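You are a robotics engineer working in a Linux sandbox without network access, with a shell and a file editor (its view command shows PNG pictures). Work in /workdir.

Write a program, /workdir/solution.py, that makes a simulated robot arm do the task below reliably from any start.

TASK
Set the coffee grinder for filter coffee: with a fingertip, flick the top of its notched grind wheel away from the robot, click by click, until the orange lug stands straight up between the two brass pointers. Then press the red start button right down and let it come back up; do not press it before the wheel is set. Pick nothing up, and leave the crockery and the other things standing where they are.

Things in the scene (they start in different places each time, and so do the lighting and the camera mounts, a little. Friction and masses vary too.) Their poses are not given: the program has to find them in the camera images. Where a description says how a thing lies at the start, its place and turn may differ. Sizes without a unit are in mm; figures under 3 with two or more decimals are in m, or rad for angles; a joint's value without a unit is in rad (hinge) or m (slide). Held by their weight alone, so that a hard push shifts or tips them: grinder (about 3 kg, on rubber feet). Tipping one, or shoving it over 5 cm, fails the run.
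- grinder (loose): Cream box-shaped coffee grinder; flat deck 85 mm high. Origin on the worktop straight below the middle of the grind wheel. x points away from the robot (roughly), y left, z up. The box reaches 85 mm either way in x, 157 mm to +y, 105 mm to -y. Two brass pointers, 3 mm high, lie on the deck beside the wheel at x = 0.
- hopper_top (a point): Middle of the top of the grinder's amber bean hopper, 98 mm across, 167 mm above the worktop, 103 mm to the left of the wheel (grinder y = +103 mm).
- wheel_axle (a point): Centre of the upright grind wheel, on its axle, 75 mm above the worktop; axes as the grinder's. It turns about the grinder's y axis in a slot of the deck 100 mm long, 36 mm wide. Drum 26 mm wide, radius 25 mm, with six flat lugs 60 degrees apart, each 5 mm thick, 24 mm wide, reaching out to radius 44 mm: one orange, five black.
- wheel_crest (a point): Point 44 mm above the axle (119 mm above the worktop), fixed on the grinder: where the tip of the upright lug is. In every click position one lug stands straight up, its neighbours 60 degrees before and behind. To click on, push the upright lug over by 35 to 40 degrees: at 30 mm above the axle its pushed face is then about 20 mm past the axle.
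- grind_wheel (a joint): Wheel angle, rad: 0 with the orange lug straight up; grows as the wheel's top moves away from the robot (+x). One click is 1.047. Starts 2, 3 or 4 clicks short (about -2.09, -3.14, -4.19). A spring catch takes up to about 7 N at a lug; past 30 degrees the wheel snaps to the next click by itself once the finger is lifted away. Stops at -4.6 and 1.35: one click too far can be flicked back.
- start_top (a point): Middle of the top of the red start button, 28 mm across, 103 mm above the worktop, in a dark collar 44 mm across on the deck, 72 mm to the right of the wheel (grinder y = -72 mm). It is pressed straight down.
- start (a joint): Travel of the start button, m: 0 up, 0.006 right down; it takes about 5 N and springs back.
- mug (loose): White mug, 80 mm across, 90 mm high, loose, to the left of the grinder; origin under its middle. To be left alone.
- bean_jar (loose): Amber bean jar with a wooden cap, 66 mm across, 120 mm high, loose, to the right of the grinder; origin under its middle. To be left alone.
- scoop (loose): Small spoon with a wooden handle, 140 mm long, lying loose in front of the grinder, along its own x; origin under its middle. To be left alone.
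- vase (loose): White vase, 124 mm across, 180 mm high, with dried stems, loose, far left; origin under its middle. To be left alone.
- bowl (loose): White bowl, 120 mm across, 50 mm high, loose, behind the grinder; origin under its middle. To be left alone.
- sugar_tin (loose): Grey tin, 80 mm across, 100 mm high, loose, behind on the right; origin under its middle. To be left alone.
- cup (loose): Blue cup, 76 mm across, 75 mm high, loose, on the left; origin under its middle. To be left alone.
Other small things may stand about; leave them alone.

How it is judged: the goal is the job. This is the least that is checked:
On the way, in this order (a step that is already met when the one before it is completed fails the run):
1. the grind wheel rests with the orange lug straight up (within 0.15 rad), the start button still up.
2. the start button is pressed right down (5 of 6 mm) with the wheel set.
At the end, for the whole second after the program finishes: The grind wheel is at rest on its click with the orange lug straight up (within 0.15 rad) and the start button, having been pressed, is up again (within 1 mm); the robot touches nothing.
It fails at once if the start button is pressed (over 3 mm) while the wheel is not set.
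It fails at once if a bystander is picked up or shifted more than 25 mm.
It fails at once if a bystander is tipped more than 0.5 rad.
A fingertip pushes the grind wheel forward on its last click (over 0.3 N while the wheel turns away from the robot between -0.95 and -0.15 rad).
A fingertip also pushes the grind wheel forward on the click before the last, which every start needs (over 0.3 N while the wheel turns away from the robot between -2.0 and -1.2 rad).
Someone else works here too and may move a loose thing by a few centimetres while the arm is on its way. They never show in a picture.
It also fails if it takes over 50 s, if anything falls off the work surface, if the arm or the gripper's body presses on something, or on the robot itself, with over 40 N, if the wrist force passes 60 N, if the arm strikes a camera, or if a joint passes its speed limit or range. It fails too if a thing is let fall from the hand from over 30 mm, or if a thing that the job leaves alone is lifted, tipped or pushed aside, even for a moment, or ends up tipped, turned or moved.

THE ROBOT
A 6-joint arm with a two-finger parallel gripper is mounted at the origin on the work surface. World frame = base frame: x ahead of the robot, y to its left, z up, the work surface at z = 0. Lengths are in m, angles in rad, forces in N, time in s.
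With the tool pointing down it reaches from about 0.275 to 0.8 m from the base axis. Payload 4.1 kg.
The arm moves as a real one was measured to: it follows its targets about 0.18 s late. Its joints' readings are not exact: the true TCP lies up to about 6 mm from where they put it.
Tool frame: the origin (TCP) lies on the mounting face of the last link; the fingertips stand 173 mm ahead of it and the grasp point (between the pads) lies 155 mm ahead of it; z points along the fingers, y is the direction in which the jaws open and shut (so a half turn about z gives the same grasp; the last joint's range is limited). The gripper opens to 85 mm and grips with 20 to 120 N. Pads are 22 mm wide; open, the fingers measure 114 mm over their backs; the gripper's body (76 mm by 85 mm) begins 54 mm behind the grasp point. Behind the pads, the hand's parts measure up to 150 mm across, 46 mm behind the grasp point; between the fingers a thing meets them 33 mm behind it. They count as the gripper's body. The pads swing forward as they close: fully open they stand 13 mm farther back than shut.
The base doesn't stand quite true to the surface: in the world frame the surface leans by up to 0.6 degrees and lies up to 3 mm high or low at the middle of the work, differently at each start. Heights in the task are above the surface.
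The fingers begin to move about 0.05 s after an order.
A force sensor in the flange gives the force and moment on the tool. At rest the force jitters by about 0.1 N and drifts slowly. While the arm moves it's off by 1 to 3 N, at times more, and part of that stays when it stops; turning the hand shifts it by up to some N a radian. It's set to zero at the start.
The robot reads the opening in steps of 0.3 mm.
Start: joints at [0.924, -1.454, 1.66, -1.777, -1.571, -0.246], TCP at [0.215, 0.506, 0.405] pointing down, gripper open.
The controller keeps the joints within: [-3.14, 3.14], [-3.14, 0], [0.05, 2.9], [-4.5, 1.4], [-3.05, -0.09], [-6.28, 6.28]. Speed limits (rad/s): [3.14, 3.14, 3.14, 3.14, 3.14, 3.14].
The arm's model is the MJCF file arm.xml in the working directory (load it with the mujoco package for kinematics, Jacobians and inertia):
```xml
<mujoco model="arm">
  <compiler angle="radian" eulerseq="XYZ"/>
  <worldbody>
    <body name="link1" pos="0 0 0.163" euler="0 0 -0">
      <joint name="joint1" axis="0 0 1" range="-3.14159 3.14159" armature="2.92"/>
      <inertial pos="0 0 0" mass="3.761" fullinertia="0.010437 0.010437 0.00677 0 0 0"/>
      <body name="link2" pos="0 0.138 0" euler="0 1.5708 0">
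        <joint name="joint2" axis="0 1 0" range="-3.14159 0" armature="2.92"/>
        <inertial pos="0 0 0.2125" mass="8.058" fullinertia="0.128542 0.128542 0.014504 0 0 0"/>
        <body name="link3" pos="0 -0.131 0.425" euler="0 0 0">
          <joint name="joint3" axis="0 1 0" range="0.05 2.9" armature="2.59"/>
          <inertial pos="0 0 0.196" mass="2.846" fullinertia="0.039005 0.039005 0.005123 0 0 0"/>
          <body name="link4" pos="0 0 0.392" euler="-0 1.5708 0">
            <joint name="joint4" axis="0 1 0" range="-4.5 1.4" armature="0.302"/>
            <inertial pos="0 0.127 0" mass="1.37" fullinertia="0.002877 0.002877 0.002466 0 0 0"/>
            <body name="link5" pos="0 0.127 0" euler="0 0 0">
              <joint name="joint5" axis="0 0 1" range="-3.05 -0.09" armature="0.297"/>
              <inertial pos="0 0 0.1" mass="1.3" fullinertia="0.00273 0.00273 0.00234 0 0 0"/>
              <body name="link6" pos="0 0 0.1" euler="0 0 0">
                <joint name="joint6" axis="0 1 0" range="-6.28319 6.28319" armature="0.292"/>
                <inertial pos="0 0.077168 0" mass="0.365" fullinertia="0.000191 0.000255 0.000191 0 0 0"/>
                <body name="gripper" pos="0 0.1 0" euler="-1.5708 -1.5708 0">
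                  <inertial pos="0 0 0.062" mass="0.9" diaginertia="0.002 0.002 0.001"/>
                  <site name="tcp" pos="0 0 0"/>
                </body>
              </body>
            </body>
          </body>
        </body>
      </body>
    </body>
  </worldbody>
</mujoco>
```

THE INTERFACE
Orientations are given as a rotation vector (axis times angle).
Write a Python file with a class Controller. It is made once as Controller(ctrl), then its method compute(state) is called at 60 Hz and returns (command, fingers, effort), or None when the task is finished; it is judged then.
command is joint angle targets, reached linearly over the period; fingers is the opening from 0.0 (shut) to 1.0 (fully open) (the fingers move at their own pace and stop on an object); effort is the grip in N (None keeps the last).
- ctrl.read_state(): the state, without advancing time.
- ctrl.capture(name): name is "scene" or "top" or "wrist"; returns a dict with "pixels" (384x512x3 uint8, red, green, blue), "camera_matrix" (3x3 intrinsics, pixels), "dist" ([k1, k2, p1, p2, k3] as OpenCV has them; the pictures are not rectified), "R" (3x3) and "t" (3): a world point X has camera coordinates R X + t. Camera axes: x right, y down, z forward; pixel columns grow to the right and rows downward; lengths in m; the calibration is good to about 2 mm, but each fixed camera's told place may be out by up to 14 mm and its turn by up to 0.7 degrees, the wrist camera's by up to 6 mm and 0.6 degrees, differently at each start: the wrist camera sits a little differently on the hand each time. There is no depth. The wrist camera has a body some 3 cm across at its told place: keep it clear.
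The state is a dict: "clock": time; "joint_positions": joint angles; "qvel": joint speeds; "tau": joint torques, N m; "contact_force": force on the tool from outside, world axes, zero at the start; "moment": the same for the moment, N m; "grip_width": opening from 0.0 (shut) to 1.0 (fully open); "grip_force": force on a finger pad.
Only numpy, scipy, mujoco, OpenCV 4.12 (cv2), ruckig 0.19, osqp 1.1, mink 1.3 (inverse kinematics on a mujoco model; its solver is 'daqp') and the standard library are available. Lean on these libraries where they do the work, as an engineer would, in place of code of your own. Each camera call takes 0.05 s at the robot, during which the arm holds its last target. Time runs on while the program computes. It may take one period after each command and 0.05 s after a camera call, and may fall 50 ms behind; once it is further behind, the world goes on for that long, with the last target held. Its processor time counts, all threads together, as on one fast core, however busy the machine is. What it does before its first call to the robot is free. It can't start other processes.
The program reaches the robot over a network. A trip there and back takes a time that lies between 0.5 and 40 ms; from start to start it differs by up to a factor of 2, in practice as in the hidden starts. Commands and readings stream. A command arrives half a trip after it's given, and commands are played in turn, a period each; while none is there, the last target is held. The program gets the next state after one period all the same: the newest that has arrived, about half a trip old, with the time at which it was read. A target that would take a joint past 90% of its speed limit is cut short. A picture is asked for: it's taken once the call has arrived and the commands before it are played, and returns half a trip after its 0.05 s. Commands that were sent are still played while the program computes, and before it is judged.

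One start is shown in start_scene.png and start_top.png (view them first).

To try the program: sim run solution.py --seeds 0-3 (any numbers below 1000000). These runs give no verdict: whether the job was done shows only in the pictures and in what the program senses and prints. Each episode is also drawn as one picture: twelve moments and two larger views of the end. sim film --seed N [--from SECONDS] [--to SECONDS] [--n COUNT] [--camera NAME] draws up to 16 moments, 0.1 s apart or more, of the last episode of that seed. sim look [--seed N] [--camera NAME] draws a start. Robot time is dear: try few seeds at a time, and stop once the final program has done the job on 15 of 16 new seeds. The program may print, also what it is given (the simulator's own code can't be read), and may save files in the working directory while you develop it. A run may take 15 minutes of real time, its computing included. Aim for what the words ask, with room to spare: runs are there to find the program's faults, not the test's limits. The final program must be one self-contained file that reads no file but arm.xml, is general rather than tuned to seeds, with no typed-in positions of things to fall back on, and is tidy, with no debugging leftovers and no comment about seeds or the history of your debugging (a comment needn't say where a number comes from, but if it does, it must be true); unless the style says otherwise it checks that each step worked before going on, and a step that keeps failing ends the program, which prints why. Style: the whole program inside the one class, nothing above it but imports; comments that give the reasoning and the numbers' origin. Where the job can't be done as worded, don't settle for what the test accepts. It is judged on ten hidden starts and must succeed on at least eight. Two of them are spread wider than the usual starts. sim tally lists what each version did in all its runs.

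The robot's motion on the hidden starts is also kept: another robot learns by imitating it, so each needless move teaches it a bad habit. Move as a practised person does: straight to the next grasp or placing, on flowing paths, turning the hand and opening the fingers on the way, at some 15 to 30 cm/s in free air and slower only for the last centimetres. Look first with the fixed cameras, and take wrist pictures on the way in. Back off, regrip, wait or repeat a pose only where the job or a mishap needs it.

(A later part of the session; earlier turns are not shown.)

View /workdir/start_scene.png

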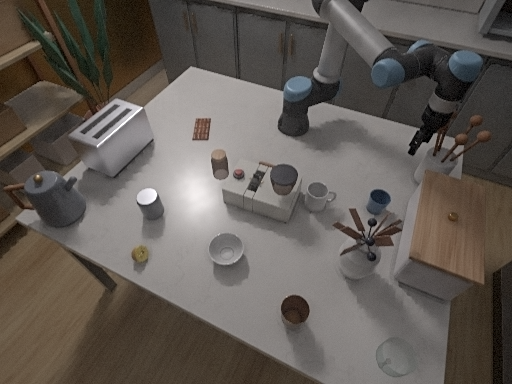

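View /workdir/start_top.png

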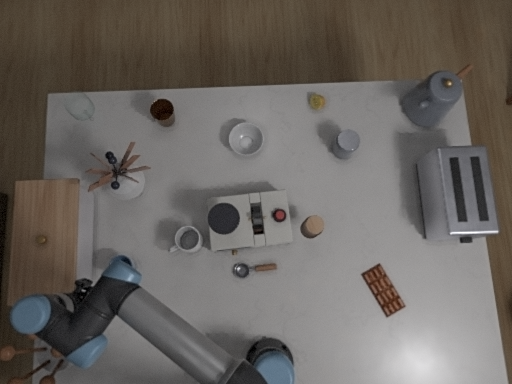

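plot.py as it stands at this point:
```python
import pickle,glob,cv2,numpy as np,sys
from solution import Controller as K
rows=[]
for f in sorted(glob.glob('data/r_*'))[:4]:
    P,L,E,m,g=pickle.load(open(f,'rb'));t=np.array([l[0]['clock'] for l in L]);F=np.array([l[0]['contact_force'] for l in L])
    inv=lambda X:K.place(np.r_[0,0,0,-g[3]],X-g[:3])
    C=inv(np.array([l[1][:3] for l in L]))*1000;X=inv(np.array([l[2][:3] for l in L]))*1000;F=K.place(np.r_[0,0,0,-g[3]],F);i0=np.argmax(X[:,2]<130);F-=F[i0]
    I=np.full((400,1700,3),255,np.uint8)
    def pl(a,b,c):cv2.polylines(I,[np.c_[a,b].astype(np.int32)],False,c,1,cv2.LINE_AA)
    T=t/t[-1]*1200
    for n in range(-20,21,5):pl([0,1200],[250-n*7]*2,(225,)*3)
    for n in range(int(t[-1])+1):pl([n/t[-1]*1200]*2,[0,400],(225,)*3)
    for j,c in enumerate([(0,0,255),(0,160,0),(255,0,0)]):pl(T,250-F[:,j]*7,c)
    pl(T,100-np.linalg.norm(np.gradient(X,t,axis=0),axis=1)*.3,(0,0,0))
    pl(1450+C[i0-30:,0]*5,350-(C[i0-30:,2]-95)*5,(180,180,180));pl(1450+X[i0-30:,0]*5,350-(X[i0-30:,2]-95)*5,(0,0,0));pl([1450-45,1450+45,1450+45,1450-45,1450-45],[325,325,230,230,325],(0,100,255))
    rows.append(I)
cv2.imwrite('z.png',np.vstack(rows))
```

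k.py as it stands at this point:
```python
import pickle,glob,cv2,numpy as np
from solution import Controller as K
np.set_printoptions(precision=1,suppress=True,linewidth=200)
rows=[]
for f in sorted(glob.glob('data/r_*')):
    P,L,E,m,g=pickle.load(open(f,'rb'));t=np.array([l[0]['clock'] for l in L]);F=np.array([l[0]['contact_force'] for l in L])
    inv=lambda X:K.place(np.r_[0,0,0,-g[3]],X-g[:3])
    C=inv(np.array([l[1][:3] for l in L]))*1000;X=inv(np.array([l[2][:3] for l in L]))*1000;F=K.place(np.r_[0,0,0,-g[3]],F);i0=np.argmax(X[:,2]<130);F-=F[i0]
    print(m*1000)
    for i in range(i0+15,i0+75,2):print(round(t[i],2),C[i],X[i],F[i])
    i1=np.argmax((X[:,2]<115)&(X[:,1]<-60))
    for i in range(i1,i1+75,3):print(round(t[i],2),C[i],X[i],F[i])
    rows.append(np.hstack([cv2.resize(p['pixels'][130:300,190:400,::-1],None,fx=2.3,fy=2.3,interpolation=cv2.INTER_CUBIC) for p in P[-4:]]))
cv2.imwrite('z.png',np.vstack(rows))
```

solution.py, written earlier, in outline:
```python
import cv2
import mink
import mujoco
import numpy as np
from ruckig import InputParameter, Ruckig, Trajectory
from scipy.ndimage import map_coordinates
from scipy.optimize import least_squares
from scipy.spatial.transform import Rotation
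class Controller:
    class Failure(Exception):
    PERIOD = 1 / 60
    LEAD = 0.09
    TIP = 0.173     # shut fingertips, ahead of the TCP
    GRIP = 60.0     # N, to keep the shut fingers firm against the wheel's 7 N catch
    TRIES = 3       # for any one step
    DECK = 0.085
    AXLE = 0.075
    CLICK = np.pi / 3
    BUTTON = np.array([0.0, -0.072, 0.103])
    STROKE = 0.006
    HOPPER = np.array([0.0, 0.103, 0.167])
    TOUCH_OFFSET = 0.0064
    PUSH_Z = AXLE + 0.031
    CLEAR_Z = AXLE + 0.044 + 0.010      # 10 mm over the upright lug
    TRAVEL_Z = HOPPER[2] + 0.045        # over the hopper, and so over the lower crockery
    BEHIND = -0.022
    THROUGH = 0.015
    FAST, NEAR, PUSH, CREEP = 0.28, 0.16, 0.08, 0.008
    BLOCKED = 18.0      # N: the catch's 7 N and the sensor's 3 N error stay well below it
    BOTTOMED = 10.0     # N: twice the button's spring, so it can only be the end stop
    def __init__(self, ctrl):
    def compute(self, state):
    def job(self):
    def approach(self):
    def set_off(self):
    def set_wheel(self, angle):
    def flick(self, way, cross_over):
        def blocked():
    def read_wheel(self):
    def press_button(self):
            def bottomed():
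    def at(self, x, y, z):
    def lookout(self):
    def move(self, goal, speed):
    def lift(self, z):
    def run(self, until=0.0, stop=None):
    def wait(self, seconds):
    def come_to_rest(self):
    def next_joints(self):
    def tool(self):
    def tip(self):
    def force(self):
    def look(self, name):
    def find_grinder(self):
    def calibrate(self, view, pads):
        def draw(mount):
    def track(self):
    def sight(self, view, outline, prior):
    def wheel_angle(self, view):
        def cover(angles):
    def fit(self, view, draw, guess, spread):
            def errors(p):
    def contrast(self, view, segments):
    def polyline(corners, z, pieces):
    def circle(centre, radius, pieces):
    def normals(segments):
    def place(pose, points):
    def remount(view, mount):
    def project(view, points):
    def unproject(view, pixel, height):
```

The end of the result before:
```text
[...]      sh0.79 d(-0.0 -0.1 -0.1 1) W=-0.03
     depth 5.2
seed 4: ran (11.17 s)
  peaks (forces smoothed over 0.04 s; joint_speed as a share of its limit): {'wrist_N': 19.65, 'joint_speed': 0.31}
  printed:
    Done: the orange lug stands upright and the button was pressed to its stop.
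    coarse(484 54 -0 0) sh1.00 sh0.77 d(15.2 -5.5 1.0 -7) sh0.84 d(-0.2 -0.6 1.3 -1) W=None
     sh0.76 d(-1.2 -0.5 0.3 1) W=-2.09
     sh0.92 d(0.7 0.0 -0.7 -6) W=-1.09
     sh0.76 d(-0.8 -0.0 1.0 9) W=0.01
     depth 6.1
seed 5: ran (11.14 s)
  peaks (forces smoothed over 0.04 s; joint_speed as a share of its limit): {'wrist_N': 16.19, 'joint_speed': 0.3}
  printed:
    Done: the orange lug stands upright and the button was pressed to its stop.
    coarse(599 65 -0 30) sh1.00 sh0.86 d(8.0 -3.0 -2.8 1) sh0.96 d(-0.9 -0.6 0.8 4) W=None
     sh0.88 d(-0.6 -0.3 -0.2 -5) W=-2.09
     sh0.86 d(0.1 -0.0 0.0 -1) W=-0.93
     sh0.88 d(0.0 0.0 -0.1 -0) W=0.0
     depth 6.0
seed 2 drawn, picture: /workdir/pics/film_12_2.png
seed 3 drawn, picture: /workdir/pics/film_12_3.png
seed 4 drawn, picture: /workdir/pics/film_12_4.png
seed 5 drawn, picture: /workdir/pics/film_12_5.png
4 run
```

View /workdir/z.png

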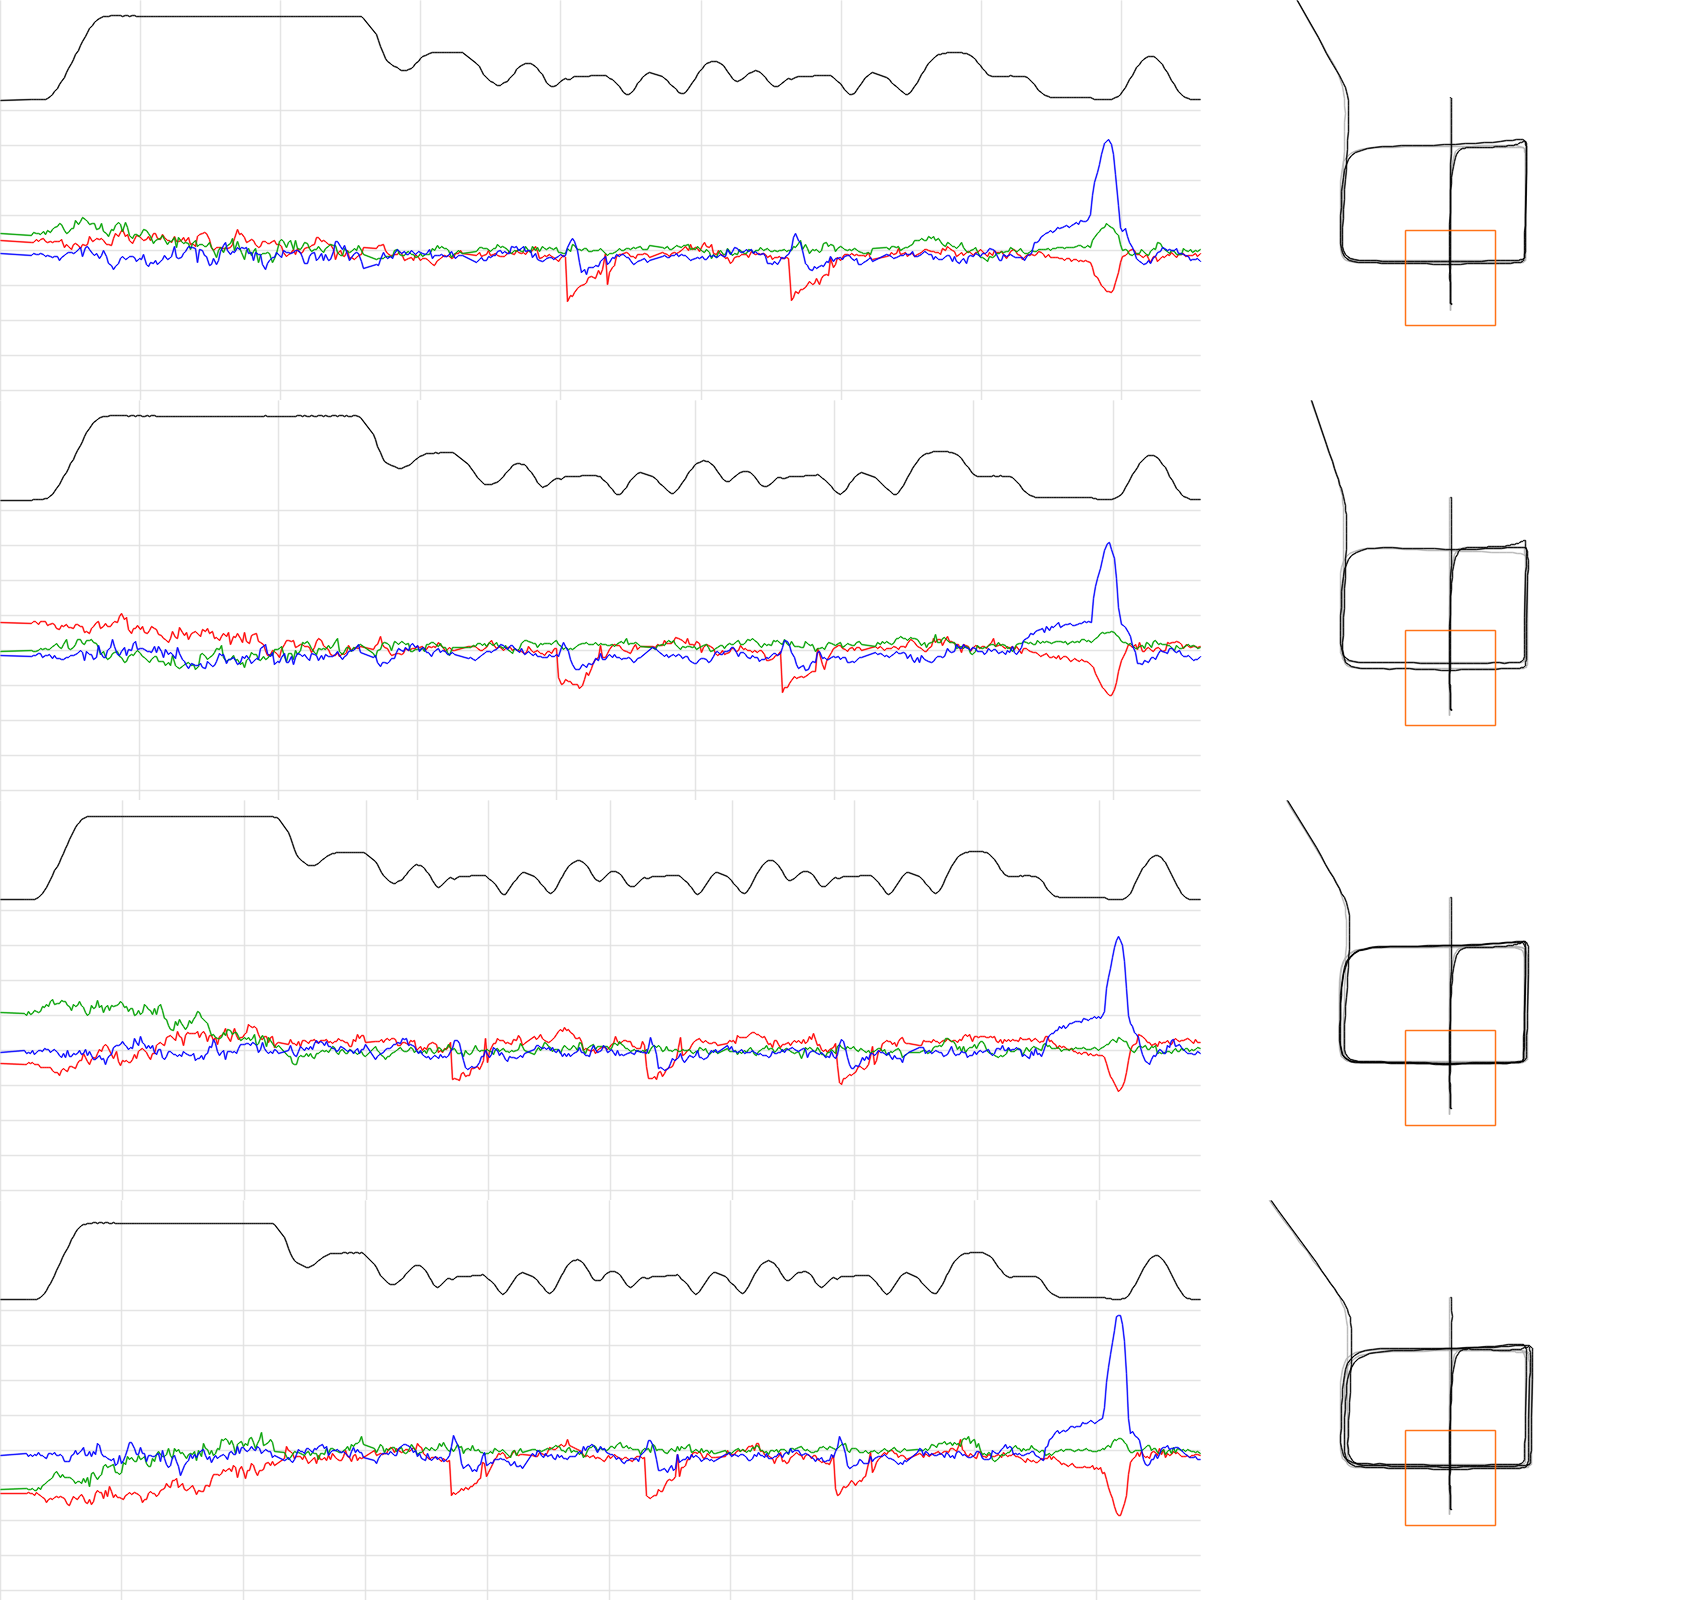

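```bash
cd /workdir; for t in "6 0,0.045,0,0.1" "7 0.02,-0.045,0,-0.1" "8 -0.045,0.02,0,0"; do set -- $t; cat solution.py wrap.txt > dev.py; cat >> dev.py <<E
    def set_off(s):
        s.grinder=s.grinder+np.array([$2]);return super().set_off()
E
sim run dev.py --seeds $1; done
```

View /workdir/pics/film_12_4.png

```text
seed 6: ran (10.14 s)
  peaks (forces smoothed over 0.04 s; joint_speed as a share of its limit): {'wrist_N': 19.24, 'joint_speed': 0.33}
  printed:
    Done: the orange lug stands upright and the button was pressed to its stop.
    coarse(476 44 -0 -240) sh1.00 sh0.81 d(4.8 -43.8 1.7 -104) sh0.81 d(-0.3 -0.4 0.3 -3) W=-2.09
     sh0.85 d(-0.4 -0.3 -0.4 -5) W=-0.91
     sh0.90 d(0.0 0.0 0.1 -2) W=-0.02
     depth 5.4
seed 6 drawn, picture: /workdir/pics/film_13_6.png
1 run
seed 7: ran (12.78 s)
  peaks (forces smoothed over 0.04 s; joint_speed as a share of its limit): {'wrist_N': 19.5, 'joint_speed': 0.34}
  printed:
    Done: the orange lug stands upright and the button was pressed to its stop.
    coarse(486 191 -0 30) sh1.00 sh0.91 d(-15.2 44.1 2.1 65) sh0.83 d(-0.1 -0.4 -1.0 1) W=-4.19
     sh0.80 d(-0.3 -0.9 0.2 -1) W=None
     sh0.82 d(-0.1 0.1 -0.2 1) W=-2.09
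     sh0.83 d(0.1 0.0 -0.1 -2) W=-0.93
     sh0.83 d(-0.0 -0.0 0.1 1) W=-0.01
     depth 6.2
seed 7 drawn, picture: /workdir/pics/film_14_7.png
1 run
seed 8: ran (14.07 s)
  peaks (forces smoothed over 0.04 s; joint_speed as a share of its limit): {'wrist_N': 50.31, 'joint_speed': 0.36}
  printed:
    Done: the orange lug stands upright and the button was pressed to its stop.
    coarse(563 221 -0 60) sh1.00 sh0.76 d(46.6 -16.1 -4.9 7) sh0.86 d(-1.1 0.4 2.1 19) W=None
     sh0.74 d(-1.9 -0.6 0.5 -1) W=-2.09
     sh0.79 d(0.3 0.1 -0.0 -3) W=-1.05
     sh0.85 d(9.5 1.5 0.5 11) W=-2.09
     sh0.76 d(-1.1 -0.4 -0.9 -5) W=-0.91
     sh0.73 d(-0.3 0.1 0.3 6) W=-0.27
     sh0.74 d(0.3 0.1 -0.1 -2) W=0.03
     depth 4.8
seed 8 drawn, picture: /workdir/pics/film_15_8.png
1 run
```

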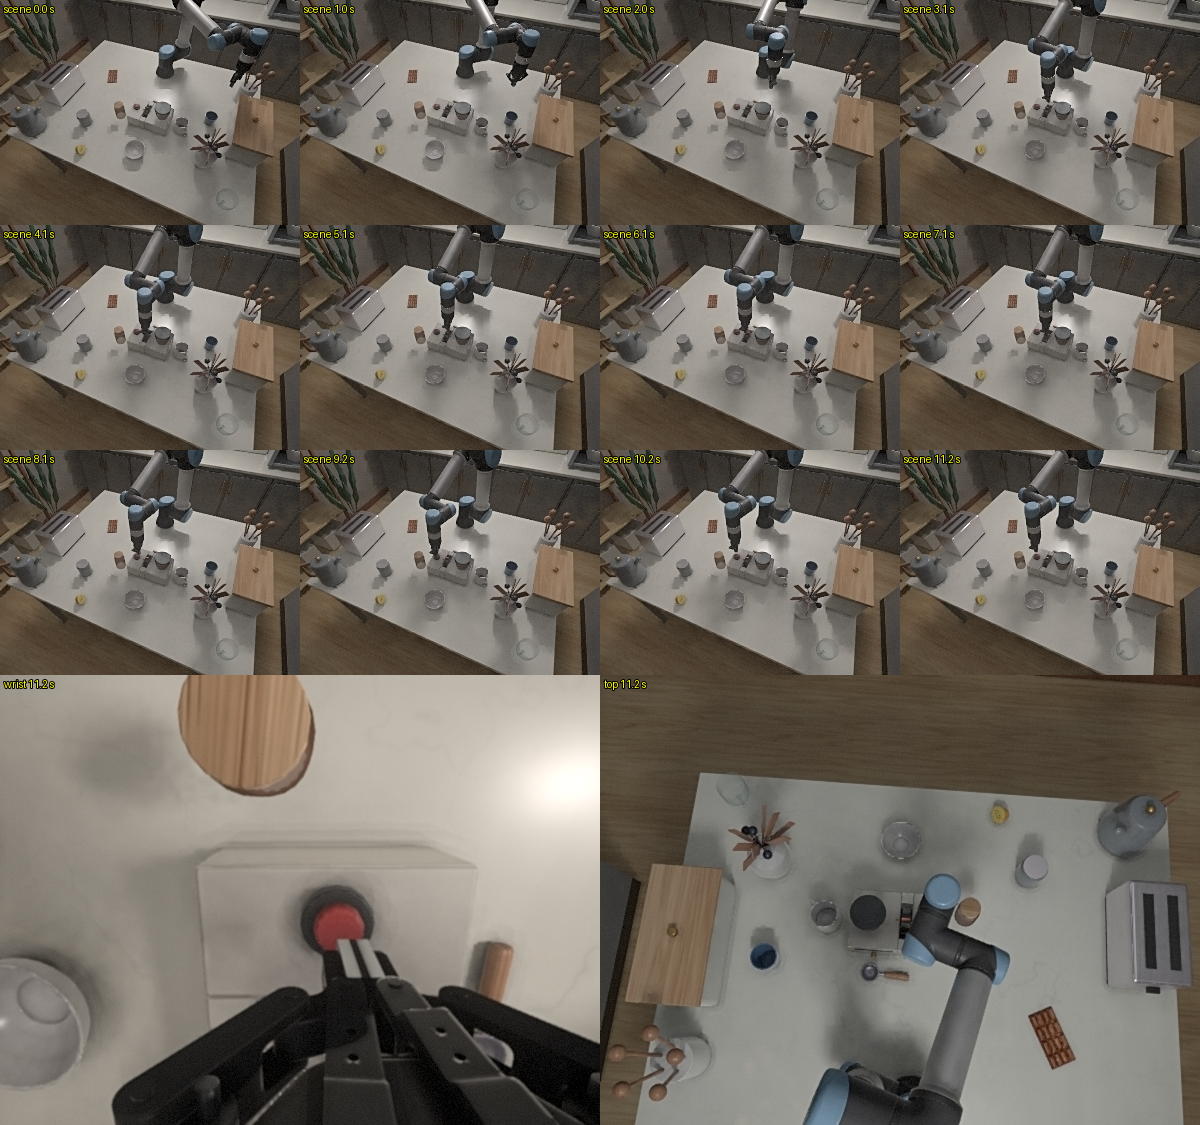

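```bash
cd /workdir; ls data/r_* | head -n -1 | xargs -I{} mv {} data/old/; python plot.py; cp z.png z2.png; cat > k.py <<'E'
import pickle,glob,cv2,numpy as np
from solution import Controller as K
np.set_printoptions(precision=1,suppress=True,linewidth=200)
f=sorted(glob.glob('data/r_*'))[-1]
P,L,E,m,g=pickle.load(open(f,'rb'));g=P[6]['pose'];t=np.array([l[0]['clock'] for l in L]);F=np.array([l[0]['contact_force'] for l in L])
inv=lambda X:K.place(np.r_[0,0,0,-g[3]],X-g[:3]-[0,0,.0064])
C=inv(np.array([l[1][:3] for l in L]))*1000;X=inv(np.array([l[2][:3] for l in L]))*1000;F=K.place(np.r_[0,0,0,-g[3]],F);i0=np.argmax(X[:,2]<130);F-=F[i0]
print(m*1000,[p['clock'] for p in P])
i1=np.linalg.norm(F,axis=1).argmax()
for i in list(range(i0+20,i0+70,3))+list(range(i1-70,i1+30,2)):print(round(t[i],2),C[i],X[i],F[i],round(L[i][0]['grip_width'],3))
I=[cv2.resize(p['pixels'][130:300,190:400,::-1],None,fx=2.3,fy=2.3,interpolation=cv2.INTER_CUBIC) for p in P[-8:]]
cv2.imwrite('z.png',np.vstack([np.hstack(I[:4]),np.hstack(I[4:])]))
E
python k.py
```

View /workdir/z.png

View /workdir/z2.png

```text
[-1.9  3.4 -2.6  7.7] [0.0, 0.0, 0.0, 2.2083, 3.1, 4.4, 5.9917, 7.125, 8.4833, 10.0833, 10.4917]
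3.8 [ -4.5   0.4 105.5] [-14.4   0.4 105.4] [ 0.9 -0.3 -1.1] 0.0
3.85 [ -0.5   0.4 105.5] [-10.8   0.4 105.3] [-4.5 -1.8  0.5] -0.0
3.9 [  3.4   0.4 105.5] [ -7.    0.4 105.3] [-3.6 -1.7 -1.5] -0.0
3.95 [  7.4   0.4 105.5] [ -3.1   0.4 105.2] [-3.  -0.8 -2.8] -0.0
4.0 [ 11.3   0.5 105.5] [  0.9   0.4 105.1] [-3.4 -0.5 -2.4] -0.0
4.05 [ 14.6   0.5 105.5] [  5.    0.5 105.2] [-2.5  0.3 -1.3] -0.0
4.1 [ 16.3   0.5 105.5] [  9.    0.5 105.3] [-1.2 -0.1 -1.9] -0.0
4.15 [ 16.6   0.5 106.2] [ 12.7   0.5 105.4] [-0.6 -0.5 -1.3] -0.0
4.2 [ 16.6   0.5 108.3] [ 15.1   0.5 105.5] [ 0.4 -0.4 -1.4] -0.0
4.25 [ 16.6   0.5 112.2] [ 16.2   0.4 105.8] [ 1.2 -0.4 -1.5] -0.0
4.3 [ 16.6   0.5 117. ] [ 16.5   0.4 107.2] [ 0.7 -0.4 -2. ] 0.0
4.35 [ 16.6   0.5 121.8] [ 16.5   0.4 110.1] [ 0.4  0.1 -2.1] 0.0
4.4 [ 16.6   0.5 125.6] [ 16.6   0.5 114.3] [ 0.8 -0.1 -1.6] 0.0
4.53 [ 16.3   0.5 127.8] [ 16.8   0.5 125.2] [ 0.6 -0.3 -1.1] 0.0
4.58 [ 14.6   0.5 128.5] [ 16.8   0.5 127.8] [ 0.7 -0.  -0.7] 0.0
4.62 [ 10.9   0.4 128.6] [ 16.6   0.5 129.3] [ 1.3 -0.5 -0.7] 0.0
4.68 [  5.2   0.3 128.6] [ 15.4   0.5 129.6] [ 1.9  0.1 -0.5] 0.0
5.61 [ 10.6  -0.  106. ] [  0.3  -0.  105.7] [-3.3 -1.2 -2.5] -0.0
5.64 [ 12.6   0.  106. ] [  3.    0.  105.7] [-2.9 -0.6 -2.1] -0.0
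5.68 [ 13.9   0.  106. ] [  5.7   0.  105.7] [-2.9 -0.8 -2.4] -0.0
5.71 [ 14.5   0.  106.2] [  8.3   0.  105.8] [-1.3 -0.6 -2.1] -0.0
5.74 [ 14.7   0.  106.7] [ 10.7   0.  105.9] [-2.  -0.5 -1.3] -0.0
5.78 [ 14.7   0.  107.9] [ 12.5   0.  106. ] [ 0.1 -0.3 -1.2] -0.0
5.81 [ 14.7   0.  110. ] [ 13.6  -0.  106. ] [ 1.1 -0.2 -1. ] -0.0
5.84 [ 14.7   0.  112.7] [ 14.2  -0.  106.3] [ 0.9 -0.3 -1.8] -0.0
5.88 [ 14.7   0.  115.9] [ 14.5  -0.  107.1] [ 0.4 -0.2 -1.9] -0.0
5.91 [ 14.7   0.  119.1] [ 14.5  -0.  108.5] [ 0.5 -0.4 -1.9] 0.0
5.94 [ 14.7   0.  122.3] [ 14.6  -0.  110.6] [ 0.7 -0.4 -1.5] 0.0
5.98 [ 14.7   0.  125. ] [ 14.6  -0.  113.4] [ 1.4 -0.8 -2.3] 0.0
6.09 [ 14.7   0.  127.1] [ 14.9   0.  124. ] [ 0.2 -0.9 -0.6] 0.0
6.12 [ 14.3   0.  128.3] [ 14.9   0.  126.2] [ 0.8 -0.8 -0.5] 0.0
6.16 [ 13.4   0.  128.9] [ 14.9   0.  128. ] [ 1.2 -0.3 -0.7] 0.0
6.19 [ 11.6   0.  129. ] [ 14.8   0.  129.2] [ 0.7 -0.  -0.8] 0.0
6.22 [  8.8   0.  129. ] [ 14.6   0.  130. ] [ 1.6 -0.5 -0.8] 0.0
6.26 [  5.1   0.  129. ] [ 14.    0.1 130.3] [ 1.7 -0.1 -0.5] 0.0
6.29 [  0.9   0.  129. ] [ 12.7   0.  130.2] [ 1.8 -0.2 -1. ] 0.0
6.32 [ -3.7   0.  129. ] [ 10.6  -0.  130. ] [ 2.4  0.9 -1.1] 0.0
6.36 [ -8.2   0.  129. ] [  7.6  -0.  129.7] [ 2.8  0.1 -1.5] 0.0
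6.39 [-12.4   0.  129. ] [  3.9  -0.  129.5] [ 1.9 -0.  -1.1] 0.0
6.42 [-16.1   0.  128.8] [ -0.2  -0.  129.4] [ 1.4 -0.3 -1.1] 0.0
6.46 [-18.9   0.  128.3] [ -4.6  -0.  129.3] [ 1.6 -0.1 -1.2] 0.0
6.49 [-20.7   0.  127.1] [ -8.9   0.  129.2] [ 0.9 -0.6 -0.7] 0.0
6.52 [-21.6   0.  125. ] [-12.9   0.  129.1] [ 0.3 -0.6 -1.4] 0.0
6.56 [-22.    0.  122.3] [-16.2   0.1 128.8] [ 0.5 -0.2 -1.1] 0.0
6.59 [-22.    0.  119.1] [-18.6   0.1 128. ] [ 0.6 -0.6 -0.5] 0.0
6.62 [-22.    0.  115.9] [-20.2   0.1 126.6] [1.  0.5 0.2] 0.0
6.66 [-22.    0.  112.7] [-21.1   0.1 124.5] [ 0.1 -0.3 -0. ] 0.0
6.69 [-22.   0. 110.] [-21.6   0.1 121.7] [ 1.   0.1 -1.2] 0.0
6.72 [-21.8   0.  107.9] [-21.8   0.1 118.6] [ 1.3 -0.2 -0.3] 0.0
6.76 [-21.2   0.  106.7] [-21.9   0.  115.4] [ 1.3  0.4 -0.8] 0.0
6.79 [-19.9   0.  106.2] [-22.    0.  112.4] [ 0.7 -0.2 -1.2] 0.0
6.82 [-19.9   0.  106.2] [-21.9   0.  110.2] [-19.   -1.9  38.7] -0.0
6.86 [-19.9   0.  106.5] [-21.3   0.1 109.6] [-27.1  -4.3  53.7] -0.0
6.89 [-19.9   0.  107.3] [-20.3   0.1 109.4] [-21.7  -2.9  46.2] -0.0
6.92 [-19.9   0.  109. ] [-19.8   0.2 109. ] [-13.5  -0.7  27. ] -0.0
6.96 [-19.9   0.  111.4] [-19.8   0.3 108.4] [-7.4  0.  12.1] -0.0
6.99 [-19.9   0.  114.4] [-20.    0.2 108.1] [-3.8  0.3  4.4] -0.0
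7.02 [-19.9   0.  117.6] [-20.1   0.1 108.6] [ 1.1  0.2 -2. ] -0.0
7.06 [-19.9   0.  120.8] [-20.1   0.  110. ] [ 0.9 -0.3 -2.8] -0.0
7.09 [-19.9   0.  123.7] [-20.1   0.  112.2] [ 0.7 -0.1 -1.8] 0.0
7.12 [-19.9   0.  126.2] [-20.   -0.  115.1] [ 0.7 -0.3 -1.9] 0.0
7.23 [-19.8   0.  127.8] [-19.8   0.  124.6] [ 0.5 -0.7 -1.4] 0.0
7.27 [-19.2   0.  128.7] [-19.7   0.  126.7] [ 1.2 -0.7 -1.8] 0.0
7.3 [-18.1   0.1 129.1] [-19.7   0.  128.3] [ 1.2 -0.3 -1.5] 0.0
7.33 [-16.6   0.2 129.1] [-19.7   0.  129.4] [ 0.9 -0.6 -1.4] 0.0
7.37 [-15.    0.3 128.6] [-19.3   0.1 130. ] [-0.  -0.8 -1. ] 0.0
7.4 [-13.7   0.4 127.5] [-18.6   0.1 130.3] [-0.4 -0.6 -1. ] 0.0
```

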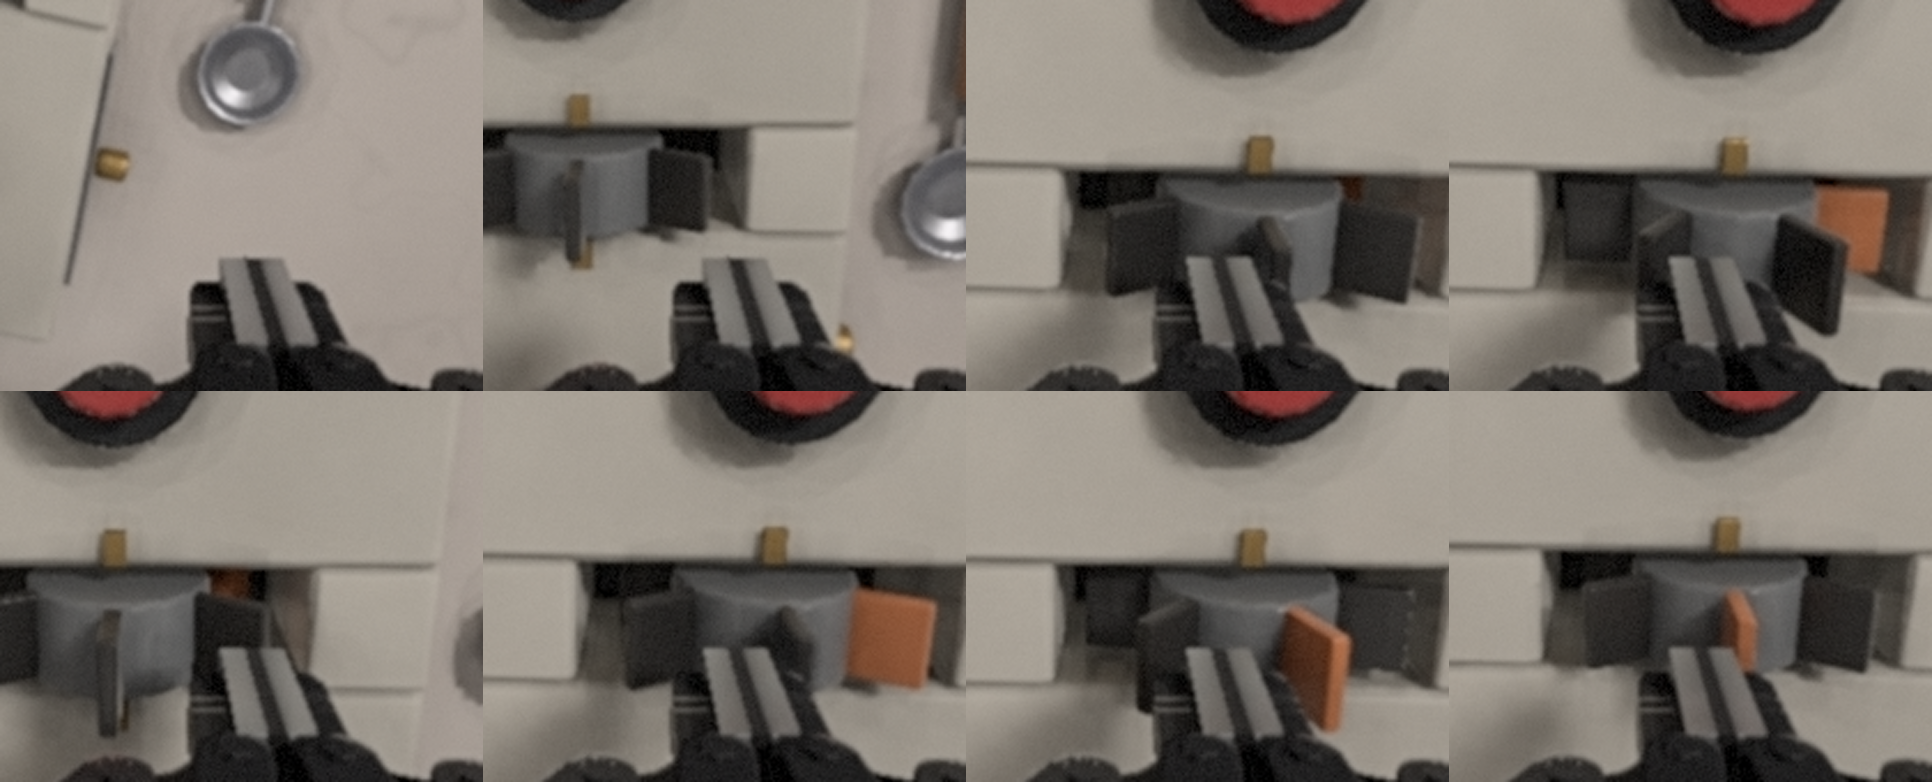

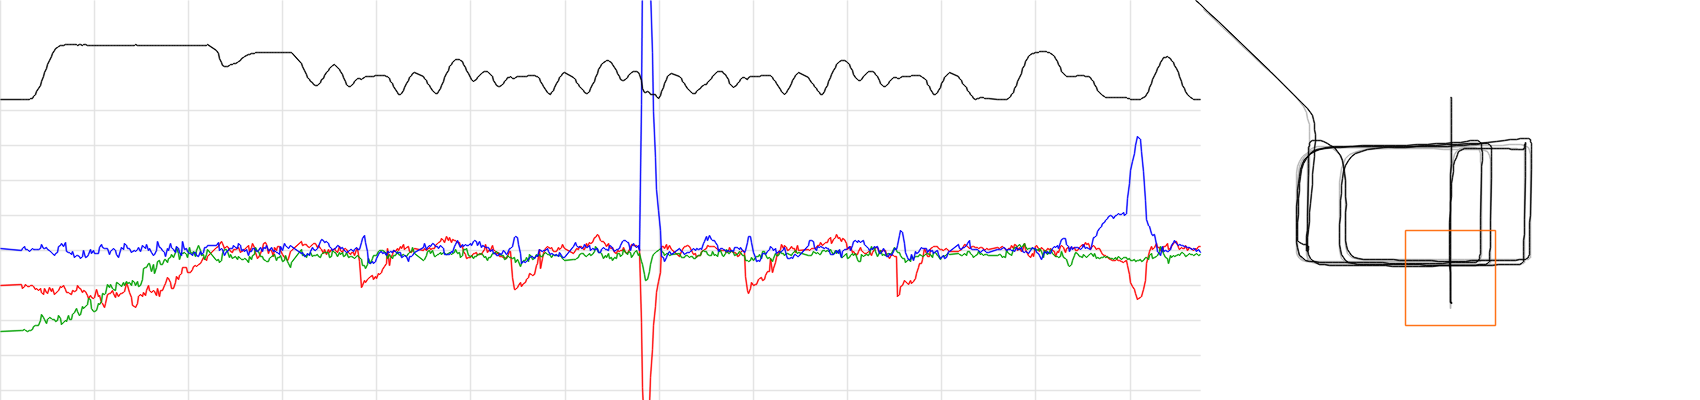

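```bash
cd /workdir; cat > k.py <<'E'
import pickle,glob,cv2,numpy as np
from solution import Controller as K
np.set_printoptions(precision=1,suppress=True,linewidth=200)
F_=sorted(glob.glob('data/old/r_*'))+sorted(glob.glob('data/r_*'))
for n,f in enumerate(F_):
    P,L,E,m,g=pickle.load(open(f,'rb'));t=np.array([l[0]['clock'] for l in L]);F=np.array([l[0]['contact_force'] for l in L])
    X=np.array([l[2][:3] for l in L]);PP=[p for p in P if 'pose' in p]
    for a,b in zip(PP[1:],PP[2:]):
        g=b['pose'];w=(t>a['clock'])&(t<b['clock']);x=K.place(np.r_[0,0,0,-g[3]],X[w]-g[:3])*1000;ff=K.place(np.r_[0,0,0,-g[3]],F[w]);low=x[:,2]<x[:,2].min()+1.5;x=x[low];ff=ff[low];ff=ff-ff[:3].mean(0)
        s=np.sign(x[-1,0]-x[0,0]);i=np.argmax(-s*ff[:,0]>2.2)
        print(n,s,'h',(x[i,2]-75).round(1),'contact',x[i-1,0].round(1),x[i,0].round(1),np.interp(np.arange(-12,15,2),np.maximum.accumulate(s*x[:,0]),-s*ff[:,0]))
def lug(a): 
    q=np.array([[s,y,r] for s in(-.0025,.0025) for y in(-.012,.012) for r in(.025,.044)]);return np.c_[q[:,2]*np.sin(a)+q[:,0]*np.cos(a),q[:,1],.075+q[:,2]*np.cos(a)-q[:,0]*np.sin(a)]
I=[]
for p,a in zip(P[-6:],(0,30,0,0,38,0)):
    J=cv2.resize(p['pixels'][170:300,200:400,::-1],None,fx=3.4,fy=3.4,interpolation=cv2.INTER_CUBIC)
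    for k in(-1,0,1):
        for q in K.project(p,K.place(p['pose'],lug(np.radians(a+60*k)))):cv2.circle(J,tuple(((q-[200,170]+.5)*3.4).astype(int)),2,(0,255,0),-1)
    I.append(J)
cv2.imwrite('z.png',np.vstack([np.hstack(I[:3]),np.hstack(I[3:])]))
E
python k.py
```

View /workdir/z.png

```text
0 1.0 h 31.1 contact -15.4 -14.4 [ 4.6  3.8  3.7  3.6  4.   3.8  2.9  3.   2.5  1.1  0.3 -0.1 -1.1 -1.3]
0 1.0 h 31.2 contact -15.7 -14.7 [ 4.9  4.9  4.6  4.9  4.5  3.7  3.4  3.4  2.7  2.2  1.  -0.2 -0.9 -0.6]
0 1.0 h 30.9 contact -15.7 -14.6 [ 4.8  4.7  4.4  4.5  3.8  3.4  2.9  2.4  2.3  1.4  0.7  0.2 -1.4 -1.5]
0 -1.0 h 31.1 contact 16.5 15.5 [ 5.2  5.   5.1  5.   4.8  3.8  3.   2.3  2.1  0.8  0.7 -0.3 -1.4 -1. ]
1 1.0 h 32.4 contact -15.9 -14.8 [ 4.9  4.4  4.2  4.1  4.2  3.5  2.7  2.4  1.5  1.3  0.6 -0.8 -1.2 -1.3]
1 1.0 h 30.6 contact -15.7 -14.6 [ 5.3  4.7  4.4  4.5  3.9  3.9  3.1  3.1  1.8  0.9  0.3 -0.5 -1.3 -0.9]
1 1.0 h 31.3 contact -15.7 -14.6 [ 5.8  5.2  4.4  4.2  3.9  3.8  3.6  3.3  3.   2.1  0.8  0.3 -1.  -0.8]
1 -1.0 h 30.6 contact 16.2 15.2 [ 5.9  5.5  5.1  4.3  3.8  3.8  3.2  2.8  2.1  1.3  0.5 -0.3 -0.6 -0.4]
2 1.0 h 37.8 contact -15.9 -14.7 [ 5.1  4.2  3.7  3.5  2.9  2.4  2.7  1.7  1.8 -0.6  2.9  1.1 -0.3 -0.8]
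2 1.0 h 37.4 contact -16.0 -14.8 [ 5.   4.6  4.5  3.9  3.7  3.7  3.4  3.1  2.6  2.5  0.6  1.   0.4 -0.5]
3 1.0 h 36.1 contact -15.6 -14.4 [ 4.3  3.9  4.1  4.5  4.7  4.7  3.5  3.1  2.   1.1  0.3  0.2  0.3 -1.1]
3 1.0 h 37.5 contact -14.7 -13.5 [ 4.   3.4  2.7  2.6  2.4  2.5  2.2  1.8  1.7 -1.4 -0.2  1.3 -0.5 -1.8]
4 1.0 h 37.5 contact -14.8 -13.6 [ 3.9  4.1  3.1  3.5  3.4  2.5  2.3  2.1  2.2  1.2 -0.3 -0.1 -1.1 -1.7]
4 1.0 h 37.4 contact -15.5 -14.2 [ 4.5  4.4  4.6  3.6  4.3  3.5  3.   2.9  2.1  0.9 -1.3  1.1  0.4 -0.9]
4 1.0 h 37.5 contact -14.2 -13.0 [ 4.7  3.9  3.6  3.4  3.1  2.6  2.3  2.6  2.3  1.4 -0.6  1.6 -0.  -1.4]
5 1.0 h 37.1 contact -14.1 -12.9 [ 4.8  4.9  4.5  4.4  4.   4.   3.8  3.5  2.9  1.4  0.5  2.1  1.  -0.2]
5 1.0 h 38.1 contact -14.8 -13.6 [ 5.5  5.3  5.1  4.2  4.5  3.7  2.9  2.9  2.5 -0.7  1.7  1.  -0.  -1.1]
5 1.0 h 36.4 contact -14.6 -13.3 [ 4.7  4.1  3.5  3.5  2.8  2.8  3.1  2.6  2.5  2.  -0.3  1.1  0.2 -0.7]
6 1.0 h 37.8 contact -15.0 -13.8 [ 5.6  4.8  4.9  4.1  3.4  3.8  3.6  3.   2.5  0.9  1.2  1.6  0.5 -0.8]
6 1.0 h 37.3 contact -15.5 -14.2 [ 5.1  4.5  3.9  3.9  4.1  4.   3.1  2.5  2.1  1.7 -0.6  1.4 -0.3 -1. ]
7 1.0 h 37.1 contact -15.1 -13.9 [ 5.1  4.1  4.   3.8  3.9  3.4  3.4  3.1  2.1  0.1  1.   0.4 -0.6 -1.3]
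7 1.0 h 37.5 contact -15.4 -14.2 [ 4.9  4.4  3.7  3.8  3.6  3.1  3.3  2.8  2.5  0.9  1.8  0.9 -0.2 -1.4]
7 1.0 h 37.5 contact -15.5 -14.3 [ 5.4  4.9  4.   4.1  4.7  4.   3.4  2.8  2.6  0.8  1.1  1.   0.1 -1.5]
7 1.0 h 37.3 contact -15.4 -14.2 [ 5.6  5.1  4.5  4.4  4.3  3.7  3.3  3.2  2.4  1.2  1.5  1.9  0.6 -0.8]
8 1.0 h 36.7 contact -12.8 -11.7 [3.8 4.4 4.1 3.7 3.4 3.5 3.4 3.2 3.1 2.5 2.  0.4 1.7 0.2]
8 1.0 h 37.4 contact -13.8 -12.5 [ 3.7  4.6  4.1  3.8  3.9  3.6  3.1  2.5  2.7  2.3  1.1 -0.1 -0.  -1.3]
8 1.0 h 40.4 contact -29.7 -30.4 [-22.8 -22.8 -22.8 -22.8 -22.8 -22.8 -22.8 -22.8 -22.8 -22.8 -22.8 -22.8 -22.8 -22.8]
8 1.0 h 38.3 contact -13.6 -12.3 [ 3.8  5.5  4.3  4.4  4.3  3.6  3.4  3.7  3.2  2.5  1.3  2.5  1.3 -0.3]
8 1.0 h 37.1 contact -13.3 -12.0 [ 6.1  5.   4.3  3.9  4.2  3.8  4.   3.6  2.4  1.5  1.2 -0.7  0.2 -0.9]
8 1.0 h 54.5 contact 15.1 15.1 [0.1 0.1 0.1 0.1 0.1 0.1 0.1 0.1 0.1 0.1 0.1 0.1 0.1 0.1]
```

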